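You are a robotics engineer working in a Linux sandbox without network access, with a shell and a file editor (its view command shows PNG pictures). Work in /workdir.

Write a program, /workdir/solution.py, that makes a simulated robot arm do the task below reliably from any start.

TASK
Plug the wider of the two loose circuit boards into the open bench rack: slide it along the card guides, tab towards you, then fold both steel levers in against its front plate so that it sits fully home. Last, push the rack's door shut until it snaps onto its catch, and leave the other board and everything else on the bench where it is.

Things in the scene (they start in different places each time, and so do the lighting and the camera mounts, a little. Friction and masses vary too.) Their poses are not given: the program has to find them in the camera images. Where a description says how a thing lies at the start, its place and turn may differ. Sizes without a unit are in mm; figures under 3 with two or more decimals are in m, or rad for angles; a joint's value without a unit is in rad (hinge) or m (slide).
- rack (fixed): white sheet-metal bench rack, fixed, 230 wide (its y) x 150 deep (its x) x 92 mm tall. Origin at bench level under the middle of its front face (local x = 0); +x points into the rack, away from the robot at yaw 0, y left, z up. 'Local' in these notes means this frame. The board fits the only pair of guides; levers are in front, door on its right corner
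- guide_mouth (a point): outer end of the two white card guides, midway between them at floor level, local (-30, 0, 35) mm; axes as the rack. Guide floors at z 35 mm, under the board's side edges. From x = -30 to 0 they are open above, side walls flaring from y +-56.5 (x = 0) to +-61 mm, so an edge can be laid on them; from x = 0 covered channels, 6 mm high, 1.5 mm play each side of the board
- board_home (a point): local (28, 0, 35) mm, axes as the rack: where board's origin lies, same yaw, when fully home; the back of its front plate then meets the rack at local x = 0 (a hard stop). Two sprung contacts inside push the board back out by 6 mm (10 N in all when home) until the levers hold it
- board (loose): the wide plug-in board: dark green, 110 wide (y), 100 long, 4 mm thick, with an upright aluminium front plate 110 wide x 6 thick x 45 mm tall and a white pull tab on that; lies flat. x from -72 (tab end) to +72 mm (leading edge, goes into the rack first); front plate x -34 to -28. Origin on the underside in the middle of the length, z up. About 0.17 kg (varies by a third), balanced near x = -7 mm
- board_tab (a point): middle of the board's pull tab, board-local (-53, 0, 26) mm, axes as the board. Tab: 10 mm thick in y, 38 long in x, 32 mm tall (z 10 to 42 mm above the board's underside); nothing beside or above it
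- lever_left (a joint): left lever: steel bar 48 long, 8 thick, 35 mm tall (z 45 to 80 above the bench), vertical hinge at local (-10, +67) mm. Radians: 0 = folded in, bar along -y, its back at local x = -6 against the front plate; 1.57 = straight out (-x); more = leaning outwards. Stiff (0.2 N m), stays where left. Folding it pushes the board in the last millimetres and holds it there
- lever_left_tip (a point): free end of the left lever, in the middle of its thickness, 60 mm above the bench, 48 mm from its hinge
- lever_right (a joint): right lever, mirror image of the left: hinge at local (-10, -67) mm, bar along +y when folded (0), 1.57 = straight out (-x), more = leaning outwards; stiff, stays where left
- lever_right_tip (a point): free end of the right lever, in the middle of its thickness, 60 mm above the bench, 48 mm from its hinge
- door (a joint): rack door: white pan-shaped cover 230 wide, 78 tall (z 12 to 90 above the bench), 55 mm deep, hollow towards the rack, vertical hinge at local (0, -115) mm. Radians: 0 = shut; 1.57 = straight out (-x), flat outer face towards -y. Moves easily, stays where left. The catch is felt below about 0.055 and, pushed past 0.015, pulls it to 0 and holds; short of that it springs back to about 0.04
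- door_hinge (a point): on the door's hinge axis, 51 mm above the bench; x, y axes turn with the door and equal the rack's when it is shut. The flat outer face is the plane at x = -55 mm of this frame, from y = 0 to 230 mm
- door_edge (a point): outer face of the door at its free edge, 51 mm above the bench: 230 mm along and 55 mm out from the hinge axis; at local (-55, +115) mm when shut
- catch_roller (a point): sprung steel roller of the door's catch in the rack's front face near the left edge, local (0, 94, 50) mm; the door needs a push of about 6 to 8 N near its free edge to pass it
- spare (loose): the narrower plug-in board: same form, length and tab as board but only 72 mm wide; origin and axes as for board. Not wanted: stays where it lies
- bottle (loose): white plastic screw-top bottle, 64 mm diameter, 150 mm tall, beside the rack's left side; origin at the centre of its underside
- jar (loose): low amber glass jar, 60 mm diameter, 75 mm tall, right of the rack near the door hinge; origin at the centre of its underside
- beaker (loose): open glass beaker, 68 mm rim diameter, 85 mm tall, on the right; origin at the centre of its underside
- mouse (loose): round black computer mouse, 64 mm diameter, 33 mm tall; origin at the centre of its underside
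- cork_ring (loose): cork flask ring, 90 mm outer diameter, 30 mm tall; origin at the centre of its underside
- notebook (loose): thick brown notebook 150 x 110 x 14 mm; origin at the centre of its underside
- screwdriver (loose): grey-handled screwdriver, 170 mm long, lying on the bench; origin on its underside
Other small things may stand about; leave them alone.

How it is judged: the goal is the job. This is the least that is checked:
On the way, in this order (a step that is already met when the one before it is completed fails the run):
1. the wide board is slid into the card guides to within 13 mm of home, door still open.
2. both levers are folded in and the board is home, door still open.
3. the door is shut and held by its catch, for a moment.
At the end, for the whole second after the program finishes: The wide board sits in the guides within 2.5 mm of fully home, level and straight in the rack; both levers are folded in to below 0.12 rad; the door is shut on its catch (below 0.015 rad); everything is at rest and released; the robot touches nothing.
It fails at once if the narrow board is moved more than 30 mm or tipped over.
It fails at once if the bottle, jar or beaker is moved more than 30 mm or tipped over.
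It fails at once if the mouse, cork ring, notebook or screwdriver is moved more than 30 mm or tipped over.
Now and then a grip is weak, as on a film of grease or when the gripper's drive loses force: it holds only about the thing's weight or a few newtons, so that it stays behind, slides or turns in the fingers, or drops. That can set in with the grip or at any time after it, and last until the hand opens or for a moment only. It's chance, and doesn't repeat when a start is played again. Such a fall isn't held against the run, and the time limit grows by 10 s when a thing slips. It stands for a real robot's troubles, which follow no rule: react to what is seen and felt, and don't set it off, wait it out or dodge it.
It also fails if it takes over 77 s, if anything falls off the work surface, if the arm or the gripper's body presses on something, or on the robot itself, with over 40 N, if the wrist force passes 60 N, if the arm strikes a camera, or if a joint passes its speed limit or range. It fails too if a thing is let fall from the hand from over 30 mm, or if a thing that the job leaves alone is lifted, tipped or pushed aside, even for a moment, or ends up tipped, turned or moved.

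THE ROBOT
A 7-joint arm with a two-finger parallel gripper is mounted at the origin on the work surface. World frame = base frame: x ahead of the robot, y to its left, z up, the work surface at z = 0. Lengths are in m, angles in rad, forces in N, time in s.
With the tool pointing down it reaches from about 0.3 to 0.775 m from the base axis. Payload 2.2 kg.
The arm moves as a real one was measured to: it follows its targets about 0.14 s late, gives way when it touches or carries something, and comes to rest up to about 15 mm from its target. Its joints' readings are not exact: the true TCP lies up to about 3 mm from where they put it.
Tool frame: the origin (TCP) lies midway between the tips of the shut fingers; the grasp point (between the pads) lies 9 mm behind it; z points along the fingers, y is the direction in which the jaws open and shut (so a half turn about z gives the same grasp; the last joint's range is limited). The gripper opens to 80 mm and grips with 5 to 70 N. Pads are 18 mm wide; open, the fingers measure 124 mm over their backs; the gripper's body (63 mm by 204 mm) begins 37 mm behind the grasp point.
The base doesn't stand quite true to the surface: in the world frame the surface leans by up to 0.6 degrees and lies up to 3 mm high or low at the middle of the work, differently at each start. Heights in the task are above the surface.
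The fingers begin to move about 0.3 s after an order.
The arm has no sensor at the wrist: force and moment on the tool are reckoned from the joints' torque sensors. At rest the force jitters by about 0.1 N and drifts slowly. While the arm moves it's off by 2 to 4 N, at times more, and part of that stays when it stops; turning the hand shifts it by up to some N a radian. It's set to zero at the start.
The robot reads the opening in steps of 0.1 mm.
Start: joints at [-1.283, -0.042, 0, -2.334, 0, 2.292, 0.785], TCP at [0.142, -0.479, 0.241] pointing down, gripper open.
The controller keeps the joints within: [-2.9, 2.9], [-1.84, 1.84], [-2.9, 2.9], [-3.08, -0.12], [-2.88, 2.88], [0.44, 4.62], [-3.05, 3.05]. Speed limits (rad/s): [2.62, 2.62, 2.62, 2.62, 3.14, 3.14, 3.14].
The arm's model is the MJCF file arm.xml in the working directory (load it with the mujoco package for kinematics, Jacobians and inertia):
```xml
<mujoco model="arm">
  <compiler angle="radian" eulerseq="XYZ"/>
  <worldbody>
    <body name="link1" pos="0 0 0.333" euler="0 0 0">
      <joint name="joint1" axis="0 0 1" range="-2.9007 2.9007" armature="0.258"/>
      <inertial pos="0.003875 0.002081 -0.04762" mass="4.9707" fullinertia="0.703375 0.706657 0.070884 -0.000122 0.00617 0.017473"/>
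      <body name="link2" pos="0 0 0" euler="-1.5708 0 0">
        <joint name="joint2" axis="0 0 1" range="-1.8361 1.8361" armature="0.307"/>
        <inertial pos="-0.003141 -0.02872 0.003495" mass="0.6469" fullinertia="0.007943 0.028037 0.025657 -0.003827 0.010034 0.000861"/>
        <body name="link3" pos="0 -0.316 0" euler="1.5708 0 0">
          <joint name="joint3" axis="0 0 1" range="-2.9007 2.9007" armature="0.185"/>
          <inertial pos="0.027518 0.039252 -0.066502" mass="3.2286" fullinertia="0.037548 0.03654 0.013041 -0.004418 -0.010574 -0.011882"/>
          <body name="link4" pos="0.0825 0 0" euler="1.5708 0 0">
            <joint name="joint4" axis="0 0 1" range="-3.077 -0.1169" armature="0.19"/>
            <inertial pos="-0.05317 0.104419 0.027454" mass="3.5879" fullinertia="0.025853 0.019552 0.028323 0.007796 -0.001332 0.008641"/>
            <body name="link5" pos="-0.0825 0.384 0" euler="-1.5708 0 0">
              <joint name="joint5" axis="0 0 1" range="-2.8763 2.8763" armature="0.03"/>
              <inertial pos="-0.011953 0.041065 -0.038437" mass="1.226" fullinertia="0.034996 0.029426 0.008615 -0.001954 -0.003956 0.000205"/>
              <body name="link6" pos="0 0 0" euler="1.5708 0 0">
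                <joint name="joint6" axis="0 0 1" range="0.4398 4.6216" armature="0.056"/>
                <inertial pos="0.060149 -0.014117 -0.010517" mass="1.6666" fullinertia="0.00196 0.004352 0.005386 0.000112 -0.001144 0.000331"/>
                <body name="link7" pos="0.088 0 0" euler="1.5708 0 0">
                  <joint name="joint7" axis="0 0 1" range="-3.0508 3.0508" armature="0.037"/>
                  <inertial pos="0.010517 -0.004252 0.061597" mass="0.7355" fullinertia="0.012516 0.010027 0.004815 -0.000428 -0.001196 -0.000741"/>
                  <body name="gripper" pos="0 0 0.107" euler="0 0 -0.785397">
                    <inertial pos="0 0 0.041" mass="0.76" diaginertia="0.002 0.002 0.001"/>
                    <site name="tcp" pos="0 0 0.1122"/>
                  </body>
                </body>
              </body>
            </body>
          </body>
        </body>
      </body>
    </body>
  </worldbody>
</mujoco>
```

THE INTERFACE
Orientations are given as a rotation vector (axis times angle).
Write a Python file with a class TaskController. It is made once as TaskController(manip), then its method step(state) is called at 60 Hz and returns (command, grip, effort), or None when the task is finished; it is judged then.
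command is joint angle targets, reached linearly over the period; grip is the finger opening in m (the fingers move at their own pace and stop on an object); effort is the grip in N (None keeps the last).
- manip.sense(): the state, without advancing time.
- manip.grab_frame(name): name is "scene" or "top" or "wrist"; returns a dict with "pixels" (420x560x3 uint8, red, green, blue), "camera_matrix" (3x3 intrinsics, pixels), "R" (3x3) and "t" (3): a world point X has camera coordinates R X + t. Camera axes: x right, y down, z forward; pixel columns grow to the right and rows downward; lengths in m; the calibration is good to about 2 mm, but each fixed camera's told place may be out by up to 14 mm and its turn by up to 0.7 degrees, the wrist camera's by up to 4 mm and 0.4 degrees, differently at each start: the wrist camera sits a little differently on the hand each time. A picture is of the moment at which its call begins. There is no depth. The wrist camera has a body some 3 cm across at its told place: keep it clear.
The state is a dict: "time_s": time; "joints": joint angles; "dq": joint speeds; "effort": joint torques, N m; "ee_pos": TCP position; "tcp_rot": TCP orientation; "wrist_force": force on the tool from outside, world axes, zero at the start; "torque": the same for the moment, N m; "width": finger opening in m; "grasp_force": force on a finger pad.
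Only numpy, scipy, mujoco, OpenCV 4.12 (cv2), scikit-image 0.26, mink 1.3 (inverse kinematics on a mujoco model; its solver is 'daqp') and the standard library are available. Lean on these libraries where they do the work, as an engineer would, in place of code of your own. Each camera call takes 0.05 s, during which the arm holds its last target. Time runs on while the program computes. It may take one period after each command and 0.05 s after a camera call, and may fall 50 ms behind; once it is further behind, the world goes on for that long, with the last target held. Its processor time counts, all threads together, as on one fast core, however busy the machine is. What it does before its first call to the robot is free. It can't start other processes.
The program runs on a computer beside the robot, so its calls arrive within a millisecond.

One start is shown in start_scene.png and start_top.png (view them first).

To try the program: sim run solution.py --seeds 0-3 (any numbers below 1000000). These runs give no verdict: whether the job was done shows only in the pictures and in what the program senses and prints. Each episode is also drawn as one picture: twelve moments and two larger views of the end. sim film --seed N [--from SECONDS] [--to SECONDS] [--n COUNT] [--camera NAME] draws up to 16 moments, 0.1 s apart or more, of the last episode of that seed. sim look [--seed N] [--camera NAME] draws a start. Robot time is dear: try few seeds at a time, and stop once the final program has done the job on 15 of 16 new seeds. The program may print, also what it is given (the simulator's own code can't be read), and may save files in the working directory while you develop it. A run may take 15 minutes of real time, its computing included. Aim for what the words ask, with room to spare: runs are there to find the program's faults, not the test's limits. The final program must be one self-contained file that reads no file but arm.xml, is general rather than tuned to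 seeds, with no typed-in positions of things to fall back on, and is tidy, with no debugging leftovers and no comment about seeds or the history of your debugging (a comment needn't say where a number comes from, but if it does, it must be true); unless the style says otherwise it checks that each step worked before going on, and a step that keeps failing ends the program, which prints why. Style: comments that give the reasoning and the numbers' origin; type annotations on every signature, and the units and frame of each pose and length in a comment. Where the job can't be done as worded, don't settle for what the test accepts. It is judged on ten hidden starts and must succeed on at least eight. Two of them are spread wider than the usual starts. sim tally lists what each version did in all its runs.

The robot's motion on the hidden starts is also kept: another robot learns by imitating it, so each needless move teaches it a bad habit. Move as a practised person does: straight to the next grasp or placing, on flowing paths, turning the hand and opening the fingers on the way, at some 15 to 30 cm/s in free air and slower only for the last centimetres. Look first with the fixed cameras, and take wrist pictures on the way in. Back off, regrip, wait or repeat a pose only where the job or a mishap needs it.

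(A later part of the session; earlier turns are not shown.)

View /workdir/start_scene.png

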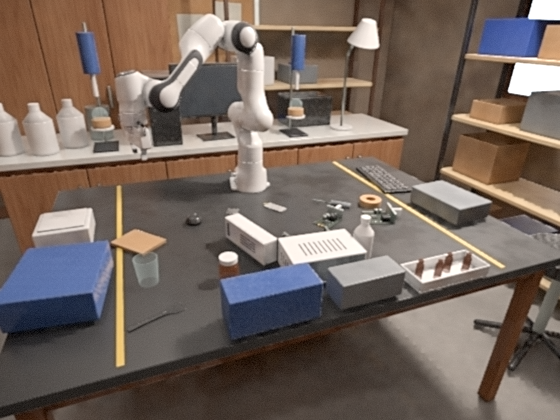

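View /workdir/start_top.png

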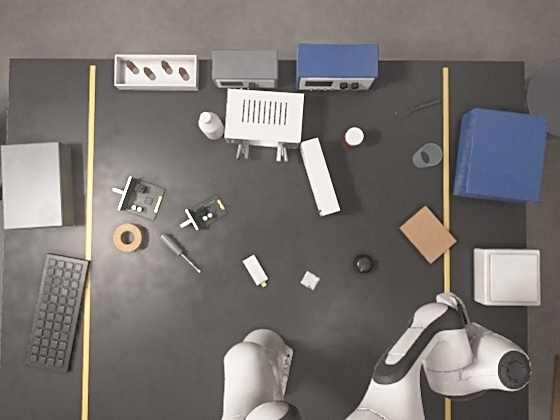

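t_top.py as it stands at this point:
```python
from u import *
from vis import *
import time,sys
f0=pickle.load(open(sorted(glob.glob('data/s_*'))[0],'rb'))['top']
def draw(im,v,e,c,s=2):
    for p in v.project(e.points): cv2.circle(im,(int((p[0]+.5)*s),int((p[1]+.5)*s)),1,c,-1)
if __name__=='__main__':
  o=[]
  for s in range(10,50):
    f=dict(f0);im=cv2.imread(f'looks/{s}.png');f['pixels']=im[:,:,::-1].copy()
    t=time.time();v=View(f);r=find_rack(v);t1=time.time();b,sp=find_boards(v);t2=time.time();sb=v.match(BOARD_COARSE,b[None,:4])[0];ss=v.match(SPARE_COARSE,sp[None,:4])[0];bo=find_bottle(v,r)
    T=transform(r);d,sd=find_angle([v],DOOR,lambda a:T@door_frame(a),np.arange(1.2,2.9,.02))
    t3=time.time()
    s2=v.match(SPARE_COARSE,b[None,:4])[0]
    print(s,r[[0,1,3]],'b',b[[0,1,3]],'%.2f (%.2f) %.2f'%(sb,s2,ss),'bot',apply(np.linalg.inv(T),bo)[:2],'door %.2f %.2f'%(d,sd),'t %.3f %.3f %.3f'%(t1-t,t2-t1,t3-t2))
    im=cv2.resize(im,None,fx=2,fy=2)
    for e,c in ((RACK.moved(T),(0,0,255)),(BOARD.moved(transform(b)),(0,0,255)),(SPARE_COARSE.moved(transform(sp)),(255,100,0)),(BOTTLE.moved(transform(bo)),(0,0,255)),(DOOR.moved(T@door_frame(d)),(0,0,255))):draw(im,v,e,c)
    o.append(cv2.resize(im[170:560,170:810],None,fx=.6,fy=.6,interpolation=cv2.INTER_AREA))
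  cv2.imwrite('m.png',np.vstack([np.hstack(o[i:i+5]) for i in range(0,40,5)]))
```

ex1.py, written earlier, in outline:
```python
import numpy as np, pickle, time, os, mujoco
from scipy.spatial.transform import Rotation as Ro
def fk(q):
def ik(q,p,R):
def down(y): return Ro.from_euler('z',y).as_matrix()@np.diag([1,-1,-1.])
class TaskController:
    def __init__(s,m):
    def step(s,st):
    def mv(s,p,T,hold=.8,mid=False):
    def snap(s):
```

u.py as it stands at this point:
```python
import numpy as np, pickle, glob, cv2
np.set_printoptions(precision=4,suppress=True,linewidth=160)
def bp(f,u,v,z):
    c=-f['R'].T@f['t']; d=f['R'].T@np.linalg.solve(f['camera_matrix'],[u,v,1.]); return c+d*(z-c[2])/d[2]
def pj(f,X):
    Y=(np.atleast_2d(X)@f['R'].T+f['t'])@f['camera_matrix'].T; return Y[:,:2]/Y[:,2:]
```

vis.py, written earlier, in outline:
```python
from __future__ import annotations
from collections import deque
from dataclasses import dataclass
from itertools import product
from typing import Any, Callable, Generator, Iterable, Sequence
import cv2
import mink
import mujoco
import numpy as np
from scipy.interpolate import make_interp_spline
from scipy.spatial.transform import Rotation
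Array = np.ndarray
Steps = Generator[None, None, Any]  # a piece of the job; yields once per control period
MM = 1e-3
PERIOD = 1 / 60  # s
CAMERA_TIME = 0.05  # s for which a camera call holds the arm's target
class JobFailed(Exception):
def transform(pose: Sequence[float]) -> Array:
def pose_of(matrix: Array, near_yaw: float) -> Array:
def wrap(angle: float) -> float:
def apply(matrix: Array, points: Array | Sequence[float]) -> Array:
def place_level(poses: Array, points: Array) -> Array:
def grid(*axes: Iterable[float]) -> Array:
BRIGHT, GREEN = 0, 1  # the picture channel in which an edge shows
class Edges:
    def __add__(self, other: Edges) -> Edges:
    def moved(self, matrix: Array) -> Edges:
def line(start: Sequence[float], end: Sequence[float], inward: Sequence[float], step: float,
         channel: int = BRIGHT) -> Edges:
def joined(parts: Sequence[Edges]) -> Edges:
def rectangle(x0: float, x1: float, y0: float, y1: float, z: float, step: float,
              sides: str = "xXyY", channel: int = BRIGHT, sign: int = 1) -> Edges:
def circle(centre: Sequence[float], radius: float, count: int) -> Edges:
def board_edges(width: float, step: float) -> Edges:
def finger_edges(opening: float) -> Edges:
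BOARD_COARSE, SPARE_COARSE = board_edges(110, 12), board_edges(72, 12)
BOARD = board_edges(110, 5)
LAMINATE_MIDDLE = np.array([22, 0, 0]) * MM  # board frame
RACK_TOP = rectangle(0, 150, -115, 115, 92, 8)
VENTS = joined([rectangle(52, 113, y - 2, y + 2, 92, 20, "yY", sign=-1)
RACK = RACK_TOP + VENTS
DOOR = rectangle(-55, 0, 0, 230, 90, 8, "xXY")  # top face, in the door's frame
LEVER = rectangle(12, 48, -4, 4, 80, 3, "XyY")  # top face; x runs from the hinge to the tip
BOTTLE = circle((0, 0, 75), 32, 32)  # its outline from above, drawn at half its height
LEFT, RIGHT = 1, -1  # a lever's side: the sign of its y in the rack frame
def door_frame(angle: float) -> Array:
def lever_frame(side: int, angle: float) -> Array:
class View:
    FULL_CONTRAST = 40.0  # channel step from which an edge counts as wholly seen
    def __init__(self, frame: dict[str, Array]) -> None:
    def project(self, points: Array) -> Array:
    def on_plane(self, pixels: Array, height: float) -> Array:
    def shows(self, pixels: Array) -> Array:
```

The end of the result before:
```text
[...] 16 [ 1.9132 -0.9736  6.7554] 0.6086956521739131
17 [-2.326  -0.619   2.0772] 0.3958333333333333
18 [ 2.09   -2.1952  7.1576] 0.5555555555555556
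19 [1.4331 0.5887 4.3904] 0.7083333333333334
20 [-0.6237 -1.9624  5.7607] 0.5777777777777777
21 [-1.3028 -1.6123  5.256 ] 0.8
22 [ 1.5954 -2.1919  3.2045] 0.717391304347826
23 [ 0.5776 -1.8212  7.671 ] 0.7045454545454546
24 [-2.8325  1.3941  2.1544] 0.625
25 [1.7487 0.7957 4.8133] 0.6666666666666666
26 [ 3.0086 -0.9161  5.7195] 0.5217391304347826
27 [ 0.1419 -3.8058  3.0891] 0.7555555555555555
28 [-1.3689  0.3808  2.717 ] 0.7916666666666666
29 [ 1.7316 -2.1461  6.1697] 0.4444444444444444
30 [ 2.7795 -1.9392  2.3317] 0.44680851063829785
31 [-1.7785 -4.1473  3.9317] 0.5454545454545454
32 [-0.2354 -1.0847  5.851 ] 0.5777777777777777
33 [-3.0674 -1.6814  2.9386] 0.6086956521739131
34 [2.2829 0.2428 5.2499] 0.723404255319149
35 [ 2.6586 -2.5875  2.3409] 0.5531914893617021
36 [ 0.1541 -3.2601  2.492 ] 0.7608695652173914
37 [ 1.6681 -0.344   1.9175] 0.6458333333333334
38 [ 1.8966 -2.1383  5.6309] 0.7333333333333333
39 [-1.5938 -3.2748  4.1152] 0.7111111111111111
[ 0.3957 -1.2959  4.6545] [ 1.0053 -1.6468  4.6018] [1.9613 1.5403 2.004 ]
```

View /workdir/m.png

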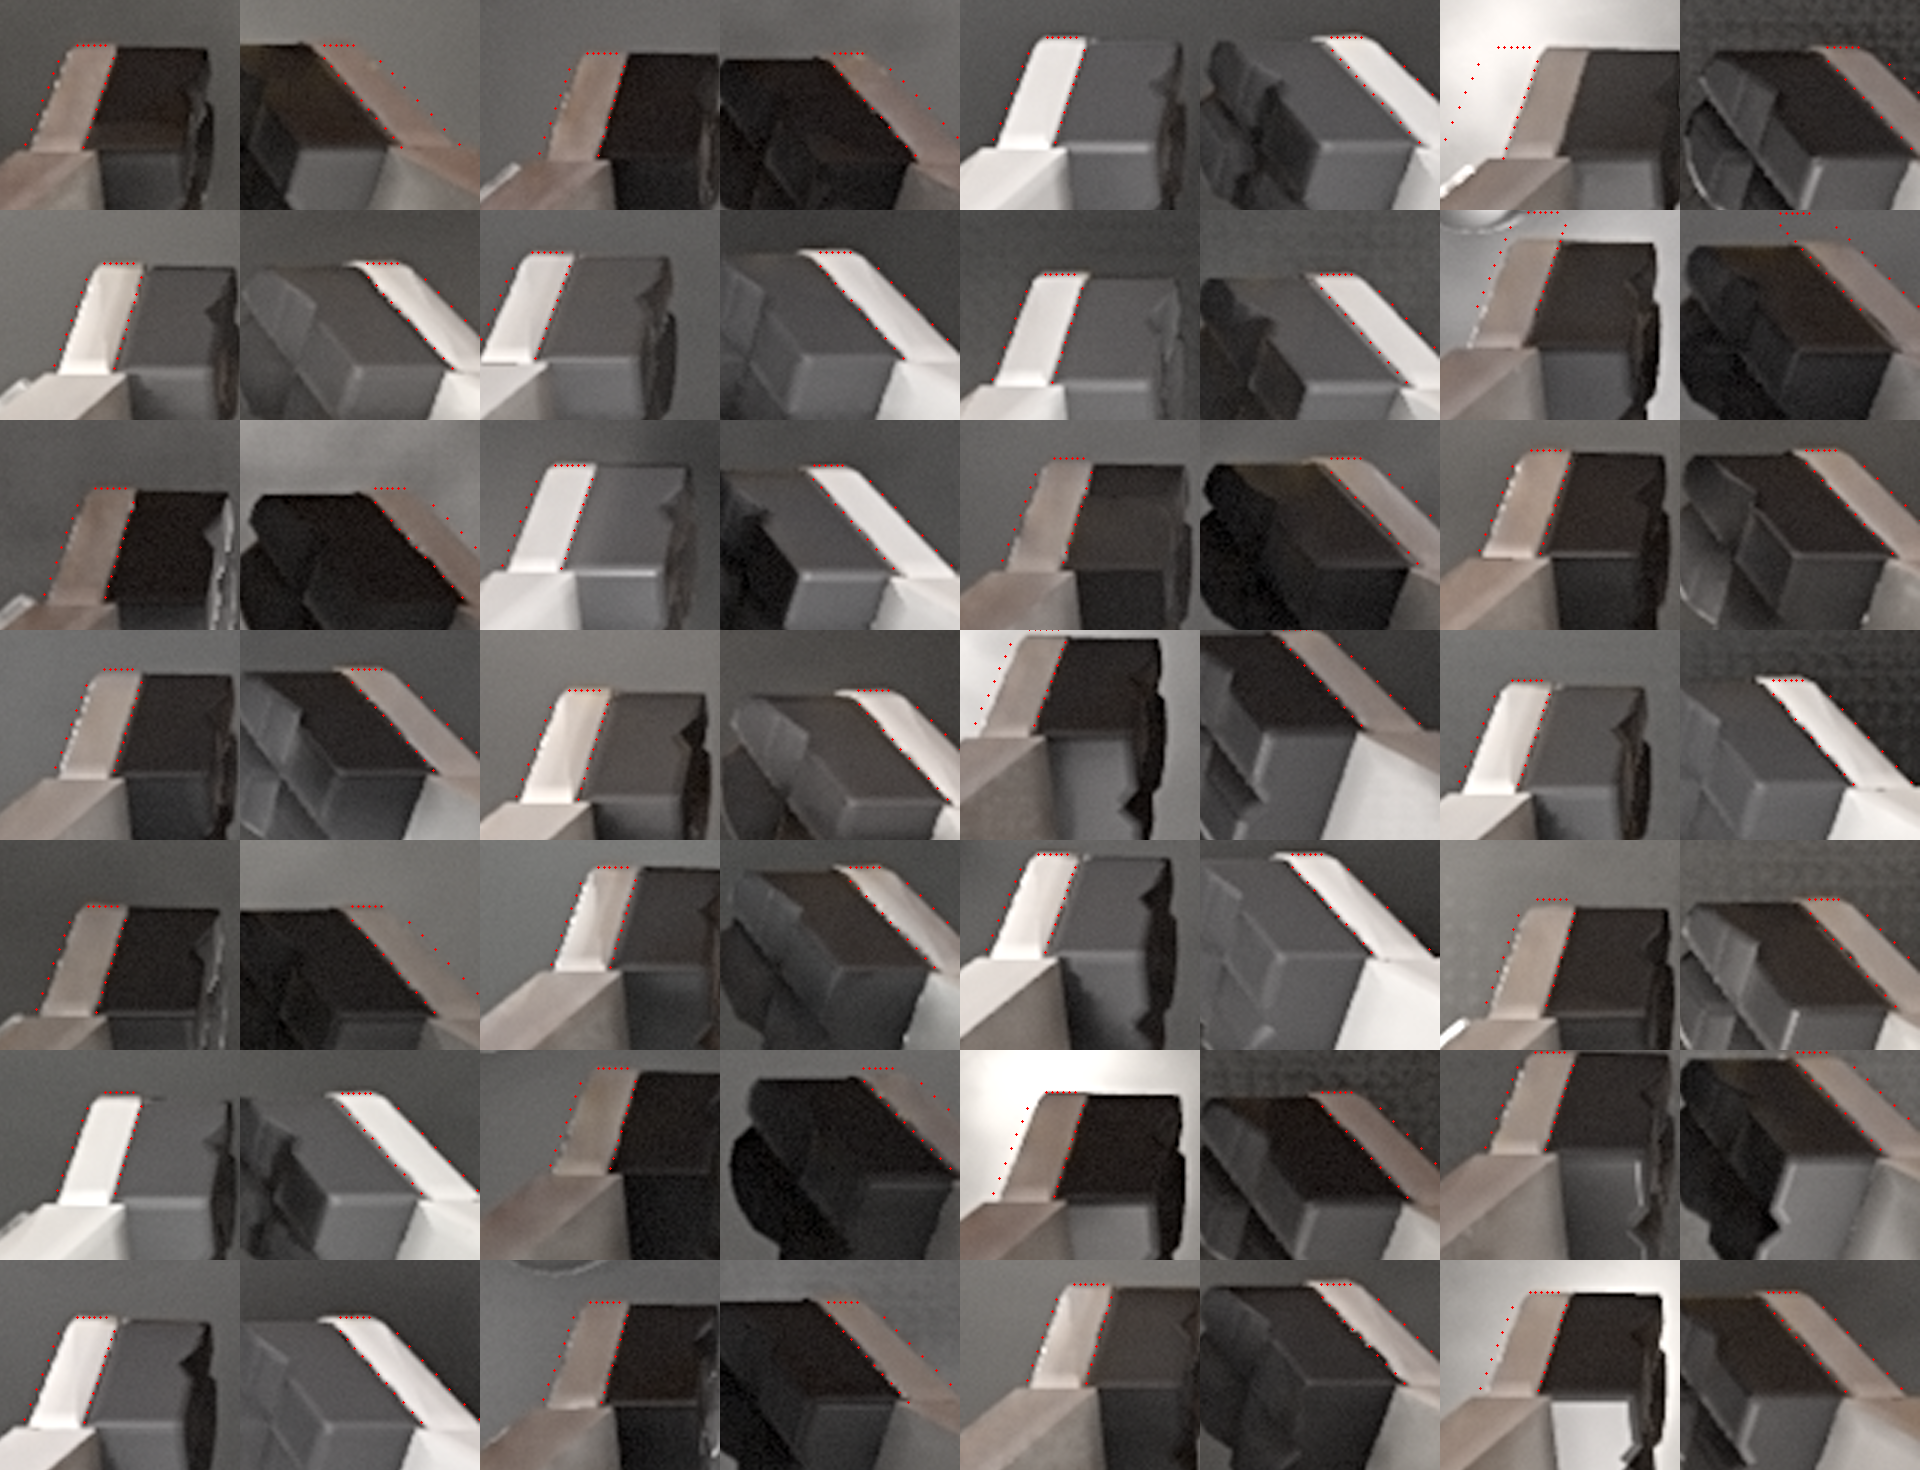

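```bash
cd /workdir; cat > t_f2.py <<'E'
from t_top import *
from scipy.optimize import least_squares
log,fr=pickle.load(open('data/ex1.pkl','rb'))
def tool(st):
    T=np.eye(4);T[:3,:3]=Rotation.from_rotvec(st['tcp_rot']).as_matrix();T[:3,3]=st['ee_pos'];return T
def intool(f,st):
    T=tool(st);g=dict(f);g['R']=f['R']@T[:3,:3];g['t']=f['R']@T[:3,3]+f['t'];return View(g)
def FE(w,g):
    parts=[]
    for s in (-1,1):
        h=w/MM/2
        parts+=[line((8.5,s*(h+g[0]),-1.5),(8.5,s*(h+g[1]),-15),(0,s,0),1.2),line((8.5,s*(h+g[2]),-1.5),(8.5,s*(h+g[3]),-15),(0,-s,0),3),
          line((7,s*(h+g[4]),g[5]),(-7,s*(h+g[4]),g[5]),(0,s,0),1.2), line((8.5,s*(h+10.5),0),(8.5,s*(h+13.5),0),(0,0,-1),.6)]
    return joined(parts)
idx=[1,2,3,4,6,7,8,9,10]
V=[intool(fr[i],fr[i]['st']) for i in idx];W=[fr[i]['st']['width'] for i in idx]
x=np.array([9.4,9.4,15.1,15.1,8.4,-17,.3,-2.1,4.8])
for reach in (6,4,3,2,2):
    mod=lambda w,x:FE(w,x).moved(transform(-x[6:]*MM))
    obs=[v.nearest_edges(mod(w,x),reach) for v,w in zip(V,W)]
    r=least_squares(lambda x:np.concatenate([((o[0]-v.project(mod(w,x).points))*o[1]).sum(1)*o[2] for v,w,o in zip(V,W,obs)]),x,loss='cauchy',f_scale=.5);x=r.x;print(x,r.fun.std())
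d=pickle.load(open(sorted(glob.glob('data/s_*'))[0],'rb'));S=[];o=[];E=FE(.08,x)
for s in range(10,40):
    f=dict(d['wrist']);im=cv2.imread(f'looks/w{s}.png');f['pixels']=im[:,:,::-1].copy()
    v=intool(f,d['st']);a=np.arange(-6,6.1,1)*MM;t=time.time()
    P=grid(a,a,np.arange(-10,4)*MM,[0]);g=P[v.match(E,P,1*MM).argmax(),:3]
    y,sh=fit([v],lambda s:E.moved(transform(s)),g,np.ones(3)*.004,(4,3,2));print(s,-y*1e3,sh,time.time()-t);S.append(-y*1e3)
    im=cv2.resize(im,None,fx=3,fy=3,interpolation=cv2.INTER_CUBIC);draw(im,v,E.moved(transform(y)),(0,0,255),3);o.append(np.hstack([im[930:,480:720],im[930:,1440:]]))
print(np.mean(S,0),np.median(S,0),np.std(S,0))
cv2.imwrite('m.png',np.vstack([np.hstack(o[i:i+4]) for i in range(0,20,4)]))
E
python t_f2.py
cat > t_ik.py <<'E'
import ex1,numpy as np
for r in (.42,.55,.7):
  for e in (0,.3,.6,.9):
    q=np.array([0,.3,0,-2.2,0,2.5,.785])
    for k in np.linspace(0,e,10):
        q[2]=k
        for _ in range(3):q=ex1.ik(q,np.array([r,0,.021]),ex1.down(0))
    print(r,e,q)
E
python t_ik.py
```

View /workdir/m.png

```text
0.42 0 [-0.      0.3391  0.     -2.6248 -0.      2.9639  0.7854]
0.42 0.3 [-0.4063  0.3667  0.3    -2.6004 -0.5146  2.9246  1.1648]
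0.42 0.6 [-0.7691  0.4489  0.6    -2.5565 -0.8887  2.8205  1.4316]
0.42 0.9 [-1.1059  0.6243  0.9    -2.515  -1.1934  2.6266  1.6195]
0.55 0 [-0.      0.5455  0.     -2.1899 -0.      2.7353  0.7854]
0.55 0.3 [-0.3369  0.5756  0.3    -2.176  -0.3876  2.702   1.0562]
0.55 0.6 [-0.6548  0.6737  0.6    -2.1419 -0.7486  2.5976  1.2932]
0.55 0.9 [-0.9411  0.8718  0.9    -2.1022 -1.089   2.3983  1.4789]
0.7 0 [ 0.      0.8741  0.     -1.5412 -0.      2.4153  0.7854]
0.7 0.3 [-0.2521  0.9059  0.3    -1.5311 -0.3454  2.3844  0.9776]
0.7 0.6 [-0.4842  1.0035  0.6    -1.5052 -0.6859  2.2907  1.1484]
0.7 0.9 [-0.6777  1.1721  0.9    -1.4746 -1.0219  2.1328  1.2795]
Traceback (most recent call last):
  File "/workdir/t_f2.py", line 21, in <module>
    r=least_squares(lambda x:np.concatenate([((o[0]-v.project(mod(w,x).points))*o[1]).sum(1)*o[2] for v,w,o in zip(V,W,obs)]),x,loss='cauchy',f_scale=.5);x=r.x;print(x,r.fun.std())
  File "/workdir/t_f2.py", line 21, in <lambda>
    r=least_squares(lambda x:np.concatenate([((o[0]-v.project(mod(w,x).points))*o[1]).sum(1)*o[2] for v,w,o in zip(V,W,obs)]),x,loss='cauchy',f_scale=.5);x=r.x;print(x,r.fun.std())
                                               ~~~~^~~~~~~~~~~~~~~~~~~~~~~~~~~
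ValueError: operands could not be broadcast together with shapes (64,2) (66,2)
```

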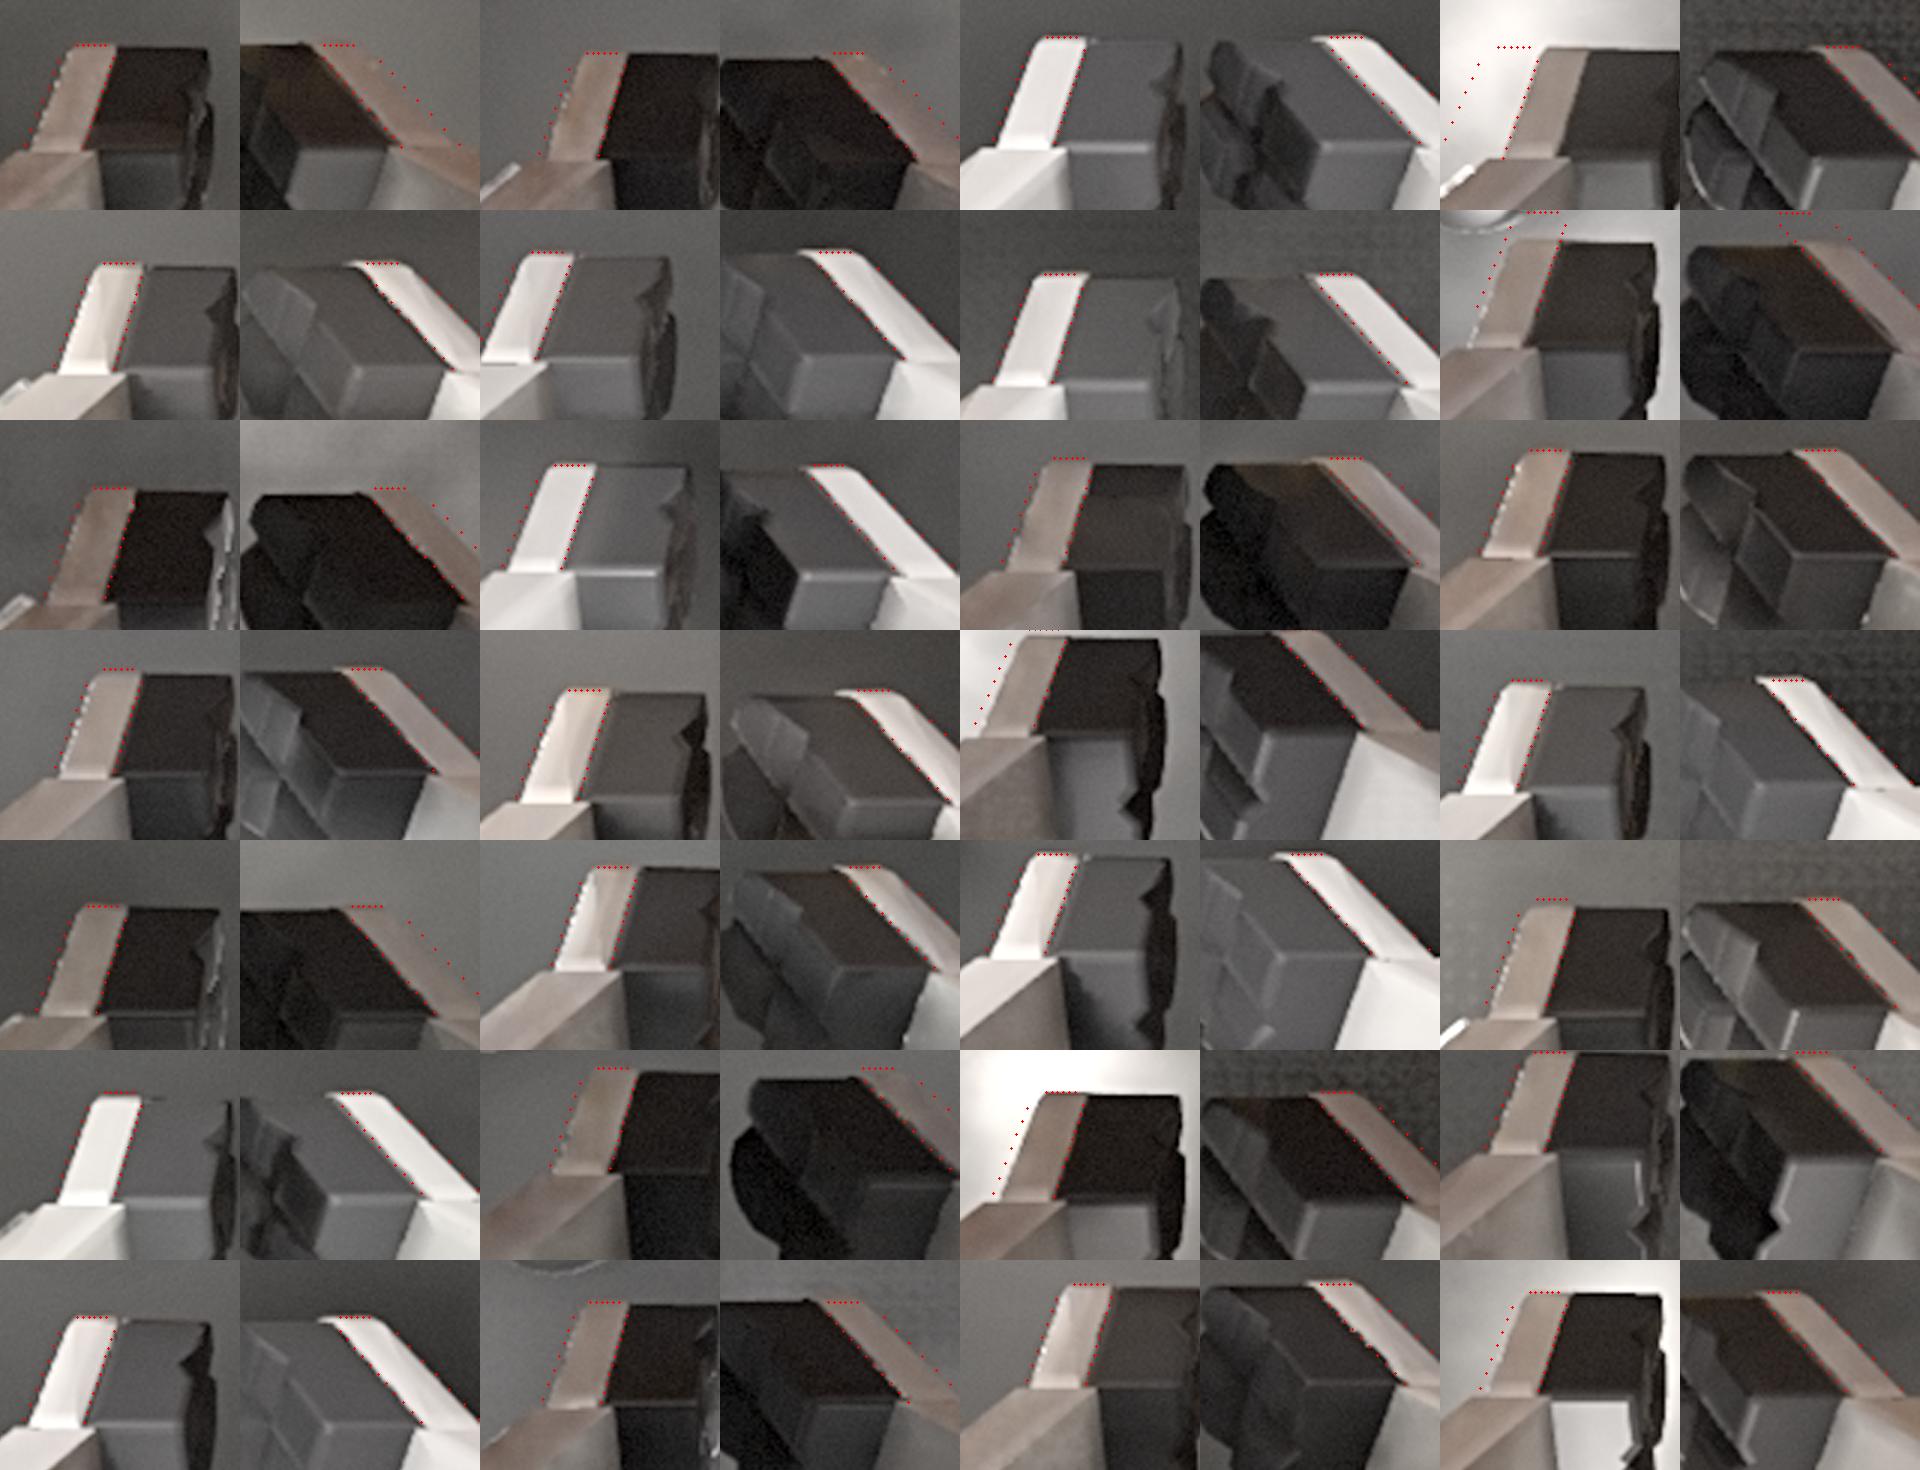

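```bash
cd /workdir; sed -i 's/(0,-s,0),3)/(0,-s,0),3.3)/' t_f2.py; python t_f2.py
```

View /workdir/m.png

```text
[  9.11     9.2101  14.285   14.3229   7.8218 -15.2421  -0.3374  -1.7989   6.0553] 0.6497031138430073
[  9.1064   9.2203  14.2804  14.2921   7.8321 -15.1421  -0.3667  -1.7991   6.1292] 0.5304736227847427
[  9.099    9.2245  14.2687  14.285    7.8322 -15.1326  -0.3745  -1.7974   6.1366] 0.41960591453542
[  9.0991   9.2229  14.2578  14.2801   7.8256 -15.1254  -0.3895  -1.7958   6.1538] 0.3134998882084627
[  9.0964   9.226   14.2573  14.2823   7.822  -15.1289  -0.3884  -1.7958   6.1542] 0.31747304542510324
10 [2.1522 0.8978 3.445 ] 0.78125 0.01616382598876953
11 [ 2.8342 -2.3922  4.2925] 0.873015873015873 0.012319326400756836
12 [-1.7562 -1.2287  7.2564] 0.8225806451612904 0.012804746627807617
13 [-3.5443  0.2995 10.4927] 0.5901639344262295 0.0115966796875
14 [ 1.4991 -2.435   5.7592] 0.9365079365079365 0.011697769165039062
15 [-1.3179  2.1189  7.3616] 0.8125 0.012002944946289062
16 [ 1.4732 -0.735   7.5144] 1.0 0.011712312698364258
17 [-2.7049 -0.5885  7.5097] 0.7096774193548387 0.011520862579345703
18 [ 1.7757 -2.0396  7.8558] 0.7258064516129032 0.011668682098388672
19 [1.078  0.6265 5.2718] 0.890625 0.012337446212768555
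20 [-0.9128 -1.7474  6.34  ] 0.8709677419354839 0.011964559555053711
21 [-1.6794 -1.418   6.0244] 0.9841269841269841 0.012430429458618164
22 [ 1.2143 -1.939   3.834 ] 0.8571428571428571 0.012085437774658203
23 [ 0.2116 -1.7175  8.4664] 0.8870967741935484 0.012335062026977539
24 [-3.2216  1.4727  3.1124] 0.75 0.01209878921508789
25 [1.4431 0.9177 5.3282] 0.9375 0.012711048126220703
26 [ 2.7216 -0.7634  6.3673] 0.6984126984126984 0.01268148422241211
27 [-0.2273 -3.6026  3.8193] 0.9516129032258065 0.011832475662231445
28 [-1.6477  0.408   3.3711] 0.984375 0.012186527252197266
29 [ 1.3849 -1.8988  6.9054] 0.8387096774193549 0.012346506118774414
30 [ 2.2249 -1.5775  3.5667] 0.578125 0.01157689094543457
31 [-2.0107 -4.1267  5.4176] 0.6557377049180327 0.012547016143798828
32 [-3.8112  2.5011 10.1744] 0.6190476190476191 0.011861324310302734
33 [-3.4281 -1.5973  4.0394] 0.7777777777777778 0.011690616607666016
34 [1.9159 0.3359 5.9495] 0.96875 0.011665821075439453
35 [ 2.4049 -2.3995  2.4304] 0.828125 0.011380195617675781
36 [-0.2371 -3.0029  2.9797] 0.9047619047619048 0.011839151382446289
37 [0.5328 0.4534 3.6512] 0.609375 0.011770963668823242
38 [ 1.5882 -2.1333  6.3289] 0.8571428571428571 0.012029647827148438
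39 [-1.8172 -3.1784  4.7726] 0.8548387096774194 0.01239919662475586
[-0.0621 -1.0163  5.6546] [ 0.3722 -1.4977  5.5884] [2.0542 1.6652 2.0568]
```

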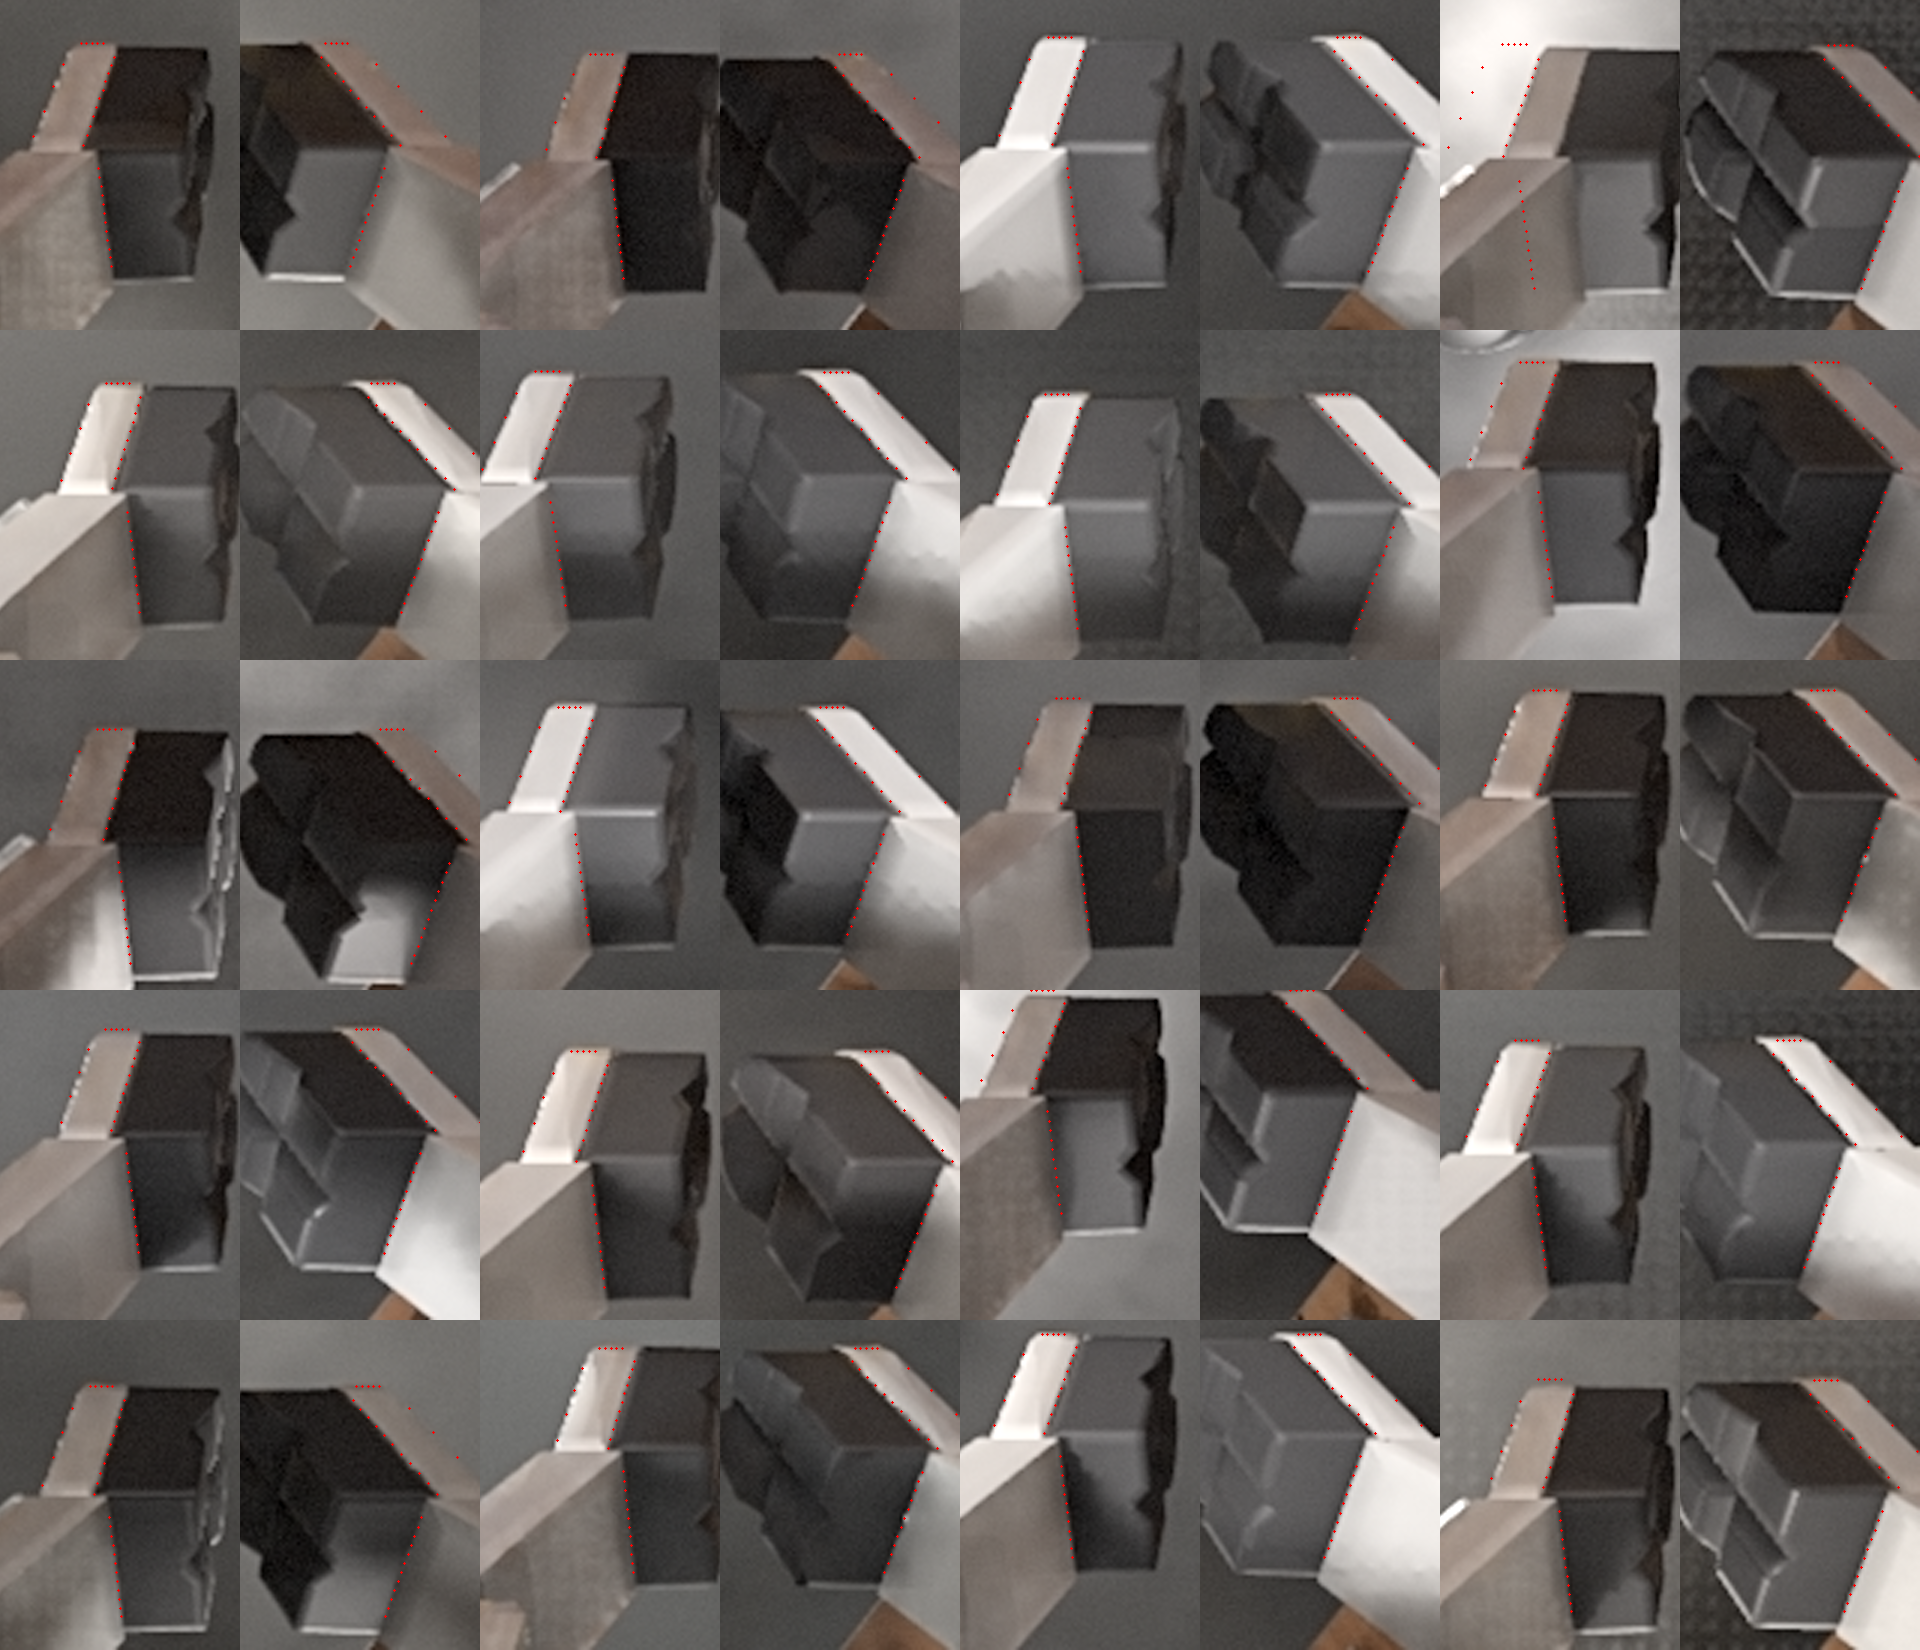

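```bash
cd /workdir; cat > p_arm.py <<'E'
# ------------------------------------------------------------------------------ arm

FLIP = np.diag([1.0, -1.0, -1.0, 1.0])  # hand frame <-> tool frame
FREE_SPEED = 0.26  # m/s in free air
TURN_RATE = 1.7  # rad/s, a little over half the last joint's limit
FORCE_RATE = 50.0  # N/s


class Arm:
    """Moves the hand along queued straight legs, rounded into one flowing path.

    A set point runs along the legs at constant speed and is smoothed over 0.4 s. It holds the
    hand's pose (world frame), the elbow's swing (joint 3, rad) and a force to exert (N, world).
    """

    # The arm is a soft joint spring plus a Cartesian spring at the flange, with dry friction.
    # These values reproduce a logged motion. Feeding them forward removes the lag and the sag.
    JOINT_STIFFNESS = np.diag([40.0, 30, 50, 25, 35, 25, 10])  # N m/rad
    JOINT_DAMPING = np.diag([4.0, 6, 5, 5, 3, 2, 1])  # N m s/rad
    FLANGE_STIFFNESS = np.diag([400.0] * 3 + [15.0] * 3)  # N/m, N m/rad
    FLANGE_DAMPING = np.diag([37.0] * 3 + [2.0] * 3)  # N s/m, N m s/rad
    FRICTION = np.array([0.55, 1.1, 0.5, 0.75, 0.4, 0.45, 0.38])  # N m
    FEEDBACK = 0.8  # share of the joint error added to the target
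    LEARNING = 5.0  # 1/s; rate at which a standing error is taken up in free air

    def __init__(self) -> None:
        self.model = mujoco.MjModel.from_xml_path("arm.xml")
        self.configuration = mink.Configuration(self.model)
        self.hand_task = mink.FrameTask("tcp", "site", position_cost=1.0, orientation_cost=0.5)
        self.elbow_task = mink.PostureTask(self.model, cost=[0, 0, 0.03, 0, 0, 0, 0])
        self.limits = [mink.ConfigurationLimit(self.model, min_distance_from_limits=0.06)]
        window = np.hanning(26)[1:-1]
        self.window = window / window.sum()
        self.legs: deque[tuple[Array, float]] = deque()
        self.bias = np.zeros(7)  # N m
        self.touching = False  # while set, being held back is not learned as an error

    def start(self, joints: Array, pose: Array, time: float) -> None:
        """Takes over at rest, at these joints (rad), hand pose (world frame) and time (s)."""
        self.configuration.update(joints)
        self.point = np.r_[pose, joints[2], 0, 0, 0]
        self.trail = deque([self.point] * len(self.window), maxlen=len(self.window))
        self.smooth = self.point
        self.plan = deque([joints] * 3, maxlen=3)  # newest planned joint angles, rad
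        self.time = time

    @property
    def end(self) -> Array:
        """The set point at the end of the queued legs."""
        return (self.legs[-1][0] if self.legs else self.point).copy()

    @property
    def at_rest(self) -> bool:
        """Whether the planned motion is over."""
        return not self.legs and np.abs(self.smooth - self.point).max() < 2e-4

    def go(self, pose: Array, speed: float = FREE_SPEED, force: Sequence[float] = (0, 0, 0),
           elbow: float | None = None) -> None:
        """Queues a leg to a hand pose at a speed (m/s), ending with this force (world frame)."""
        self.legs.append((np.r_[pose, self.end[6] if elbow is None else elbow, force], speed))

    def _advance(self) -> None:
        """Moves the set point and the planned joint angles on by one period."""
        left = PERIOD
        while self.legs and left > 0:
            target, speed = self.legs[0]
            gap = target - self.point
            need = max(np.linalg.norm(gap[:3]) / speed, abs(gap[3]) / TURN_RATE,
                       2.5 * np.abs(gap[4:7]).max() / TURN_RATE,
                       np.linalg.norm(gap[7:]) / FORCE_RATE)
            if need <= left:
                self.point = self.legs.popleft()[0]
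            else:
                self.point = self.point + gap * left / need
            left -= need
        self.trail.append(self.point)
        self.smooth = self.window @ np.array(self.trail)
        self.hand_task.set_target(mink.SE3.from_matrix(transform(self.smooth) @ FLIP))
        self.elbow_task.set_target(np.full(7, self.smooth[6]))
        velocity = mink.solve_ik(self.configuration, [self.hand_task, self.elbow_task], PERIOD,
                                 "daqp", damping=1e-6, limits=self.limits)
        self.configuration.integrate_inplace(velocity, PERIOD)
        self.plan.append(self.configuration.q)

    def command(self, joints: Array, time: float, hold: float) -> Array:
        """Joint targets (rad) for the measured joints; they will stand for `hold` s extra."""
        # After a camera call the plan catches up; after a longer delay it simply resumes.
        for _ in range(int(np.clip(round((time - self.time) / PERIOD), 1, 4))):
            self._advance()
        self.time = time
        now, soon, newest = self.plan  # a target takes effect about two periods late
        speed = (newest - soon) / PERIOD
        data = self.configuration.data
        mujoco.mj_makeM(self.model, data)
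        torque = np.zeros(7)
        mujoco.mj_mulM(self.model, data, torque, (newest - 2 * soon + now) / PERIOD ** 2)
        flange, tcp = np.zeros((6, 7)), np.zeros((3, 7))
        mujoco.mj_jacBody(self.model, data, flange[:3], flange[3:], self.model.body("gripper").id)
        mujoco.mj_jacSite(self.model, data, tcp, None, 0)
        stiffness = self.JOINT_STIFFNESS + flange.T @ self.FLANGE_STIFFNESS @ flange
        damping = self.JOINT_DAMPING + flange.T @ self.FLANGE_DAMPING @ flange
        error = now - joints
        if not self.touching:
            limit = 1.0 + 1.5 * self.FRICTION  # N m; bounds the push on an unforeseen obstacle
            self.bias = np.clip(self.bias + self.LEARNING * PERIOD * stiffness @ error,
                                -limit, limit)
        torque += (damping @ speed + self.FRICTION * np.tanh(speed / 0.02)
                   + tcp.T @ self.smooth[7:] + self.bias)
        target = (newest + speed * hold / 2 + self.FEEDBACK * error
                  + np.linalg.solve(stiffness, torque))
        low, high = self.model.jnt_range.T
        return np.clip(target, low + 0.02, high - 0.02)


E
cat p_head.py p_vis.py p_arm.py > vis.py
cat > t_arm.py <<'E'
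from u import *
from vis import *
import time,ex1
def run(kp,ki,delay=12,fs=1.):
    m=mujoco.MjModel.from_xml_path('arm.xml');m.opt.timestep=1/960;m.opt.gravity[:]=0;m.dof_frictionloss[:]=fs*np.array([.6,1.4,.6,.85,.5,.55,.42]);m.opt.noslip_iterations=3;m.dof_solimp[:,:2]=.999;d=mujoco.MjData(m)
    q0=np.array([-1.283,-.042,0,-2.334,0,2.292,.785]);d.qpos[:]=q0
    a=Arm();a.FEEDBACK=kp;a.LEARNING=ki;p,R=ex1.fk(q0);a.start(q0,np.r_[p,-1.283,0,0],0)
    for P,v in (([.55,-.1,.23,1.5],.26),([.55,.3,.13,3.7],.26),([.55,.3,.06,3.7],.2),([.55,.3,.02,3.7],.08),([.55,.3,.08,3.7],.15),([.4,-.1,.07,0],.24),([.45,-.1,.06,0],.1),([.5,-.1,.056,0],.05),([.58,-.1,.056,0],.09)): a.go(np.r_[P,0,0],v)
    buf=deque([q0]*delay,maxlen=delay);prev=q0;out=[];k=0;tc=0;J=np.zeros((6,7));mx=0
    while k<11*60:
        k+=1;hold=.05 if k%15==0 else 0
        t=time.time();c=a.command(d.qpos.copy(),d.time,hold);tc+=time.time()-t
        p,R=ex1.fk(d.qpos);p2,R2=ex1.fk(a.plan[0]);out.append(np.r_[d.time,(p-p2)*1e3,Rotation.from_matrix(R@R2.T).as_rotvec()*1e3])
        for i in range(16+int(hold*960)):
            buf.append(prev+(c-prev)*min(1,(i+1)/16));mujoco.mj_step1(m,d);mujoco.mj_jacBody(m,d,J[:3],J[3:],8)
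            d.qfrc_applied[:]=(a.JOINT_STIFFNESS+J.T@a.FLANGE_STIFFNESS@J)@(buf[0]-d.qpos)-(a.JOINT_DAMPING+J.T@a.FLANGE_DAMPING@J)@d.qvel+d.qfrc_bias+np.array([-.45,1.3,.2,-.5,0,-.1,0]);mujoco.mj_step2(m,d);mx=np.maximum(mx,abs(d.qvel))
        prev=c
    o=np.array(out);print(kp,ki,delay,fs,'rms',np.sqrt((o[:,1:]**2).mean(0)).round(1),'max',abs(o[:,1:]).max(0).round(1),'tail',o[-60:,1:].std(0).round(2),'ms %.2f'%(tc/k*1e3),mx.round(1).max());return o
for kp,ki in ((0,0),(0,3),(.5,3),(.8,5),(1.2,5),(1.2,10)):
    run(kp,ki);run(kp,ki,28,.6)
E
python t_arm.py
```

```text
0 0 12 1.0 rms [0.8 1.5 4.  3.  4.3 5.5] max [ 2.   2.9  6.1  9.1  9.3 15.5] tail [0. 0. 0. 0. 0. 0.] ms 0.29 1.7
0 0 28 0.6 rms [1.5 1.8 4.6 2.5 4.5 8.3] max [ 4.2  4.5  8.9  4.5  8.9 20. ] tail [0. 0. 0. 0. 0. 0.] ms 0.28 1.7
0 3 12 1.0 rms [0.7 0.7 1.  1.3 1.5 3. ] max [ 2.2  2.4  4.4  7.2  5.9 10.1] tail [0.01 0.05 0.   0.   0.   0.76] ms 0.28 1.7
0 3 28 0.6 rms [1.  1.1 1.3 0.8 1.6 5. ] max [ 3.7  5.4  5.9  3.   5.2 21.5] tail [0.04 0.08 0.   0.02 0.25 0.09] ms 0.26 1.7
0.5 3 12 1.0 rms [0.5 0.6 0.9 1.1 1.2 2.8] max [ 1.8  2.3  3.6  5.6  4.3 10.1] tail [0.01 0.06 0.   0.   0.   0.35] ms 0.27 1.7
0.5 3 28 0.6 rms [0.9 0.9 1.3 0.7 1.3 4.1] max [ 3.5  5.1  6.3  2.8  4.2 19.9] tail [0.02 0.07 0.02 0.12 0.23 0.1 ] ms 0.27 1.7
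0.8 5 12 1.0 rms [0.4 0.6 0.9 0.8 1.  2.7] max [ 1.6  2.7  3.3  4.9  4.3 13.7] tail [0.07 0.   0.05 0.02 0.13 0.1 ] ms 0.27 1.7
0.8 5 28 0.6 rms [0.8 1.1 1.7 0.6 1.2 3.5] max [ 3.3  5.   8.2  2.7  4.2 19.3] tail [0.01 0.01 0.   0.01 0.08 0.1 ] ms 0.27 1.7
1.2 5 12 1.0 rms [0.4 0.5 0.8 0.8 0.9 2.4] max [ 1.5  2.3  3.2  4.4  4.1 12.9] tail [0.08 0.01 0.06 0.03 0.16 0.1 ] ms 0.26 1.6
1.2 5 28 0.6 rms [0.8 1.  1.8 0.6 1.1 3.3] max [ 3.1  4.6  8.2  2.6  3.9 18.5] tail [0.   0.01 0.01 0.02 0.01 0.05] ms 0.27 1.7
1.2 10 12 1.0 rms [0.6 0.6 1.2 0.7 1.  2.3] max [ 1.7  2.9  4.5  4.2  5.2 14.4] tail [0.   0.   0.   0.   0.01 0.  ] ms 0.26 1.6
1.2 10 28 0.6 rms [1.8 3.1 3.8 1.  2.2 4.8] max [ 6.  10.3 15.   4.8  7.2 20.9] tail [0.02 0.   0.01 0.03 0.15 0.  ] ms 0.27 1.7
```

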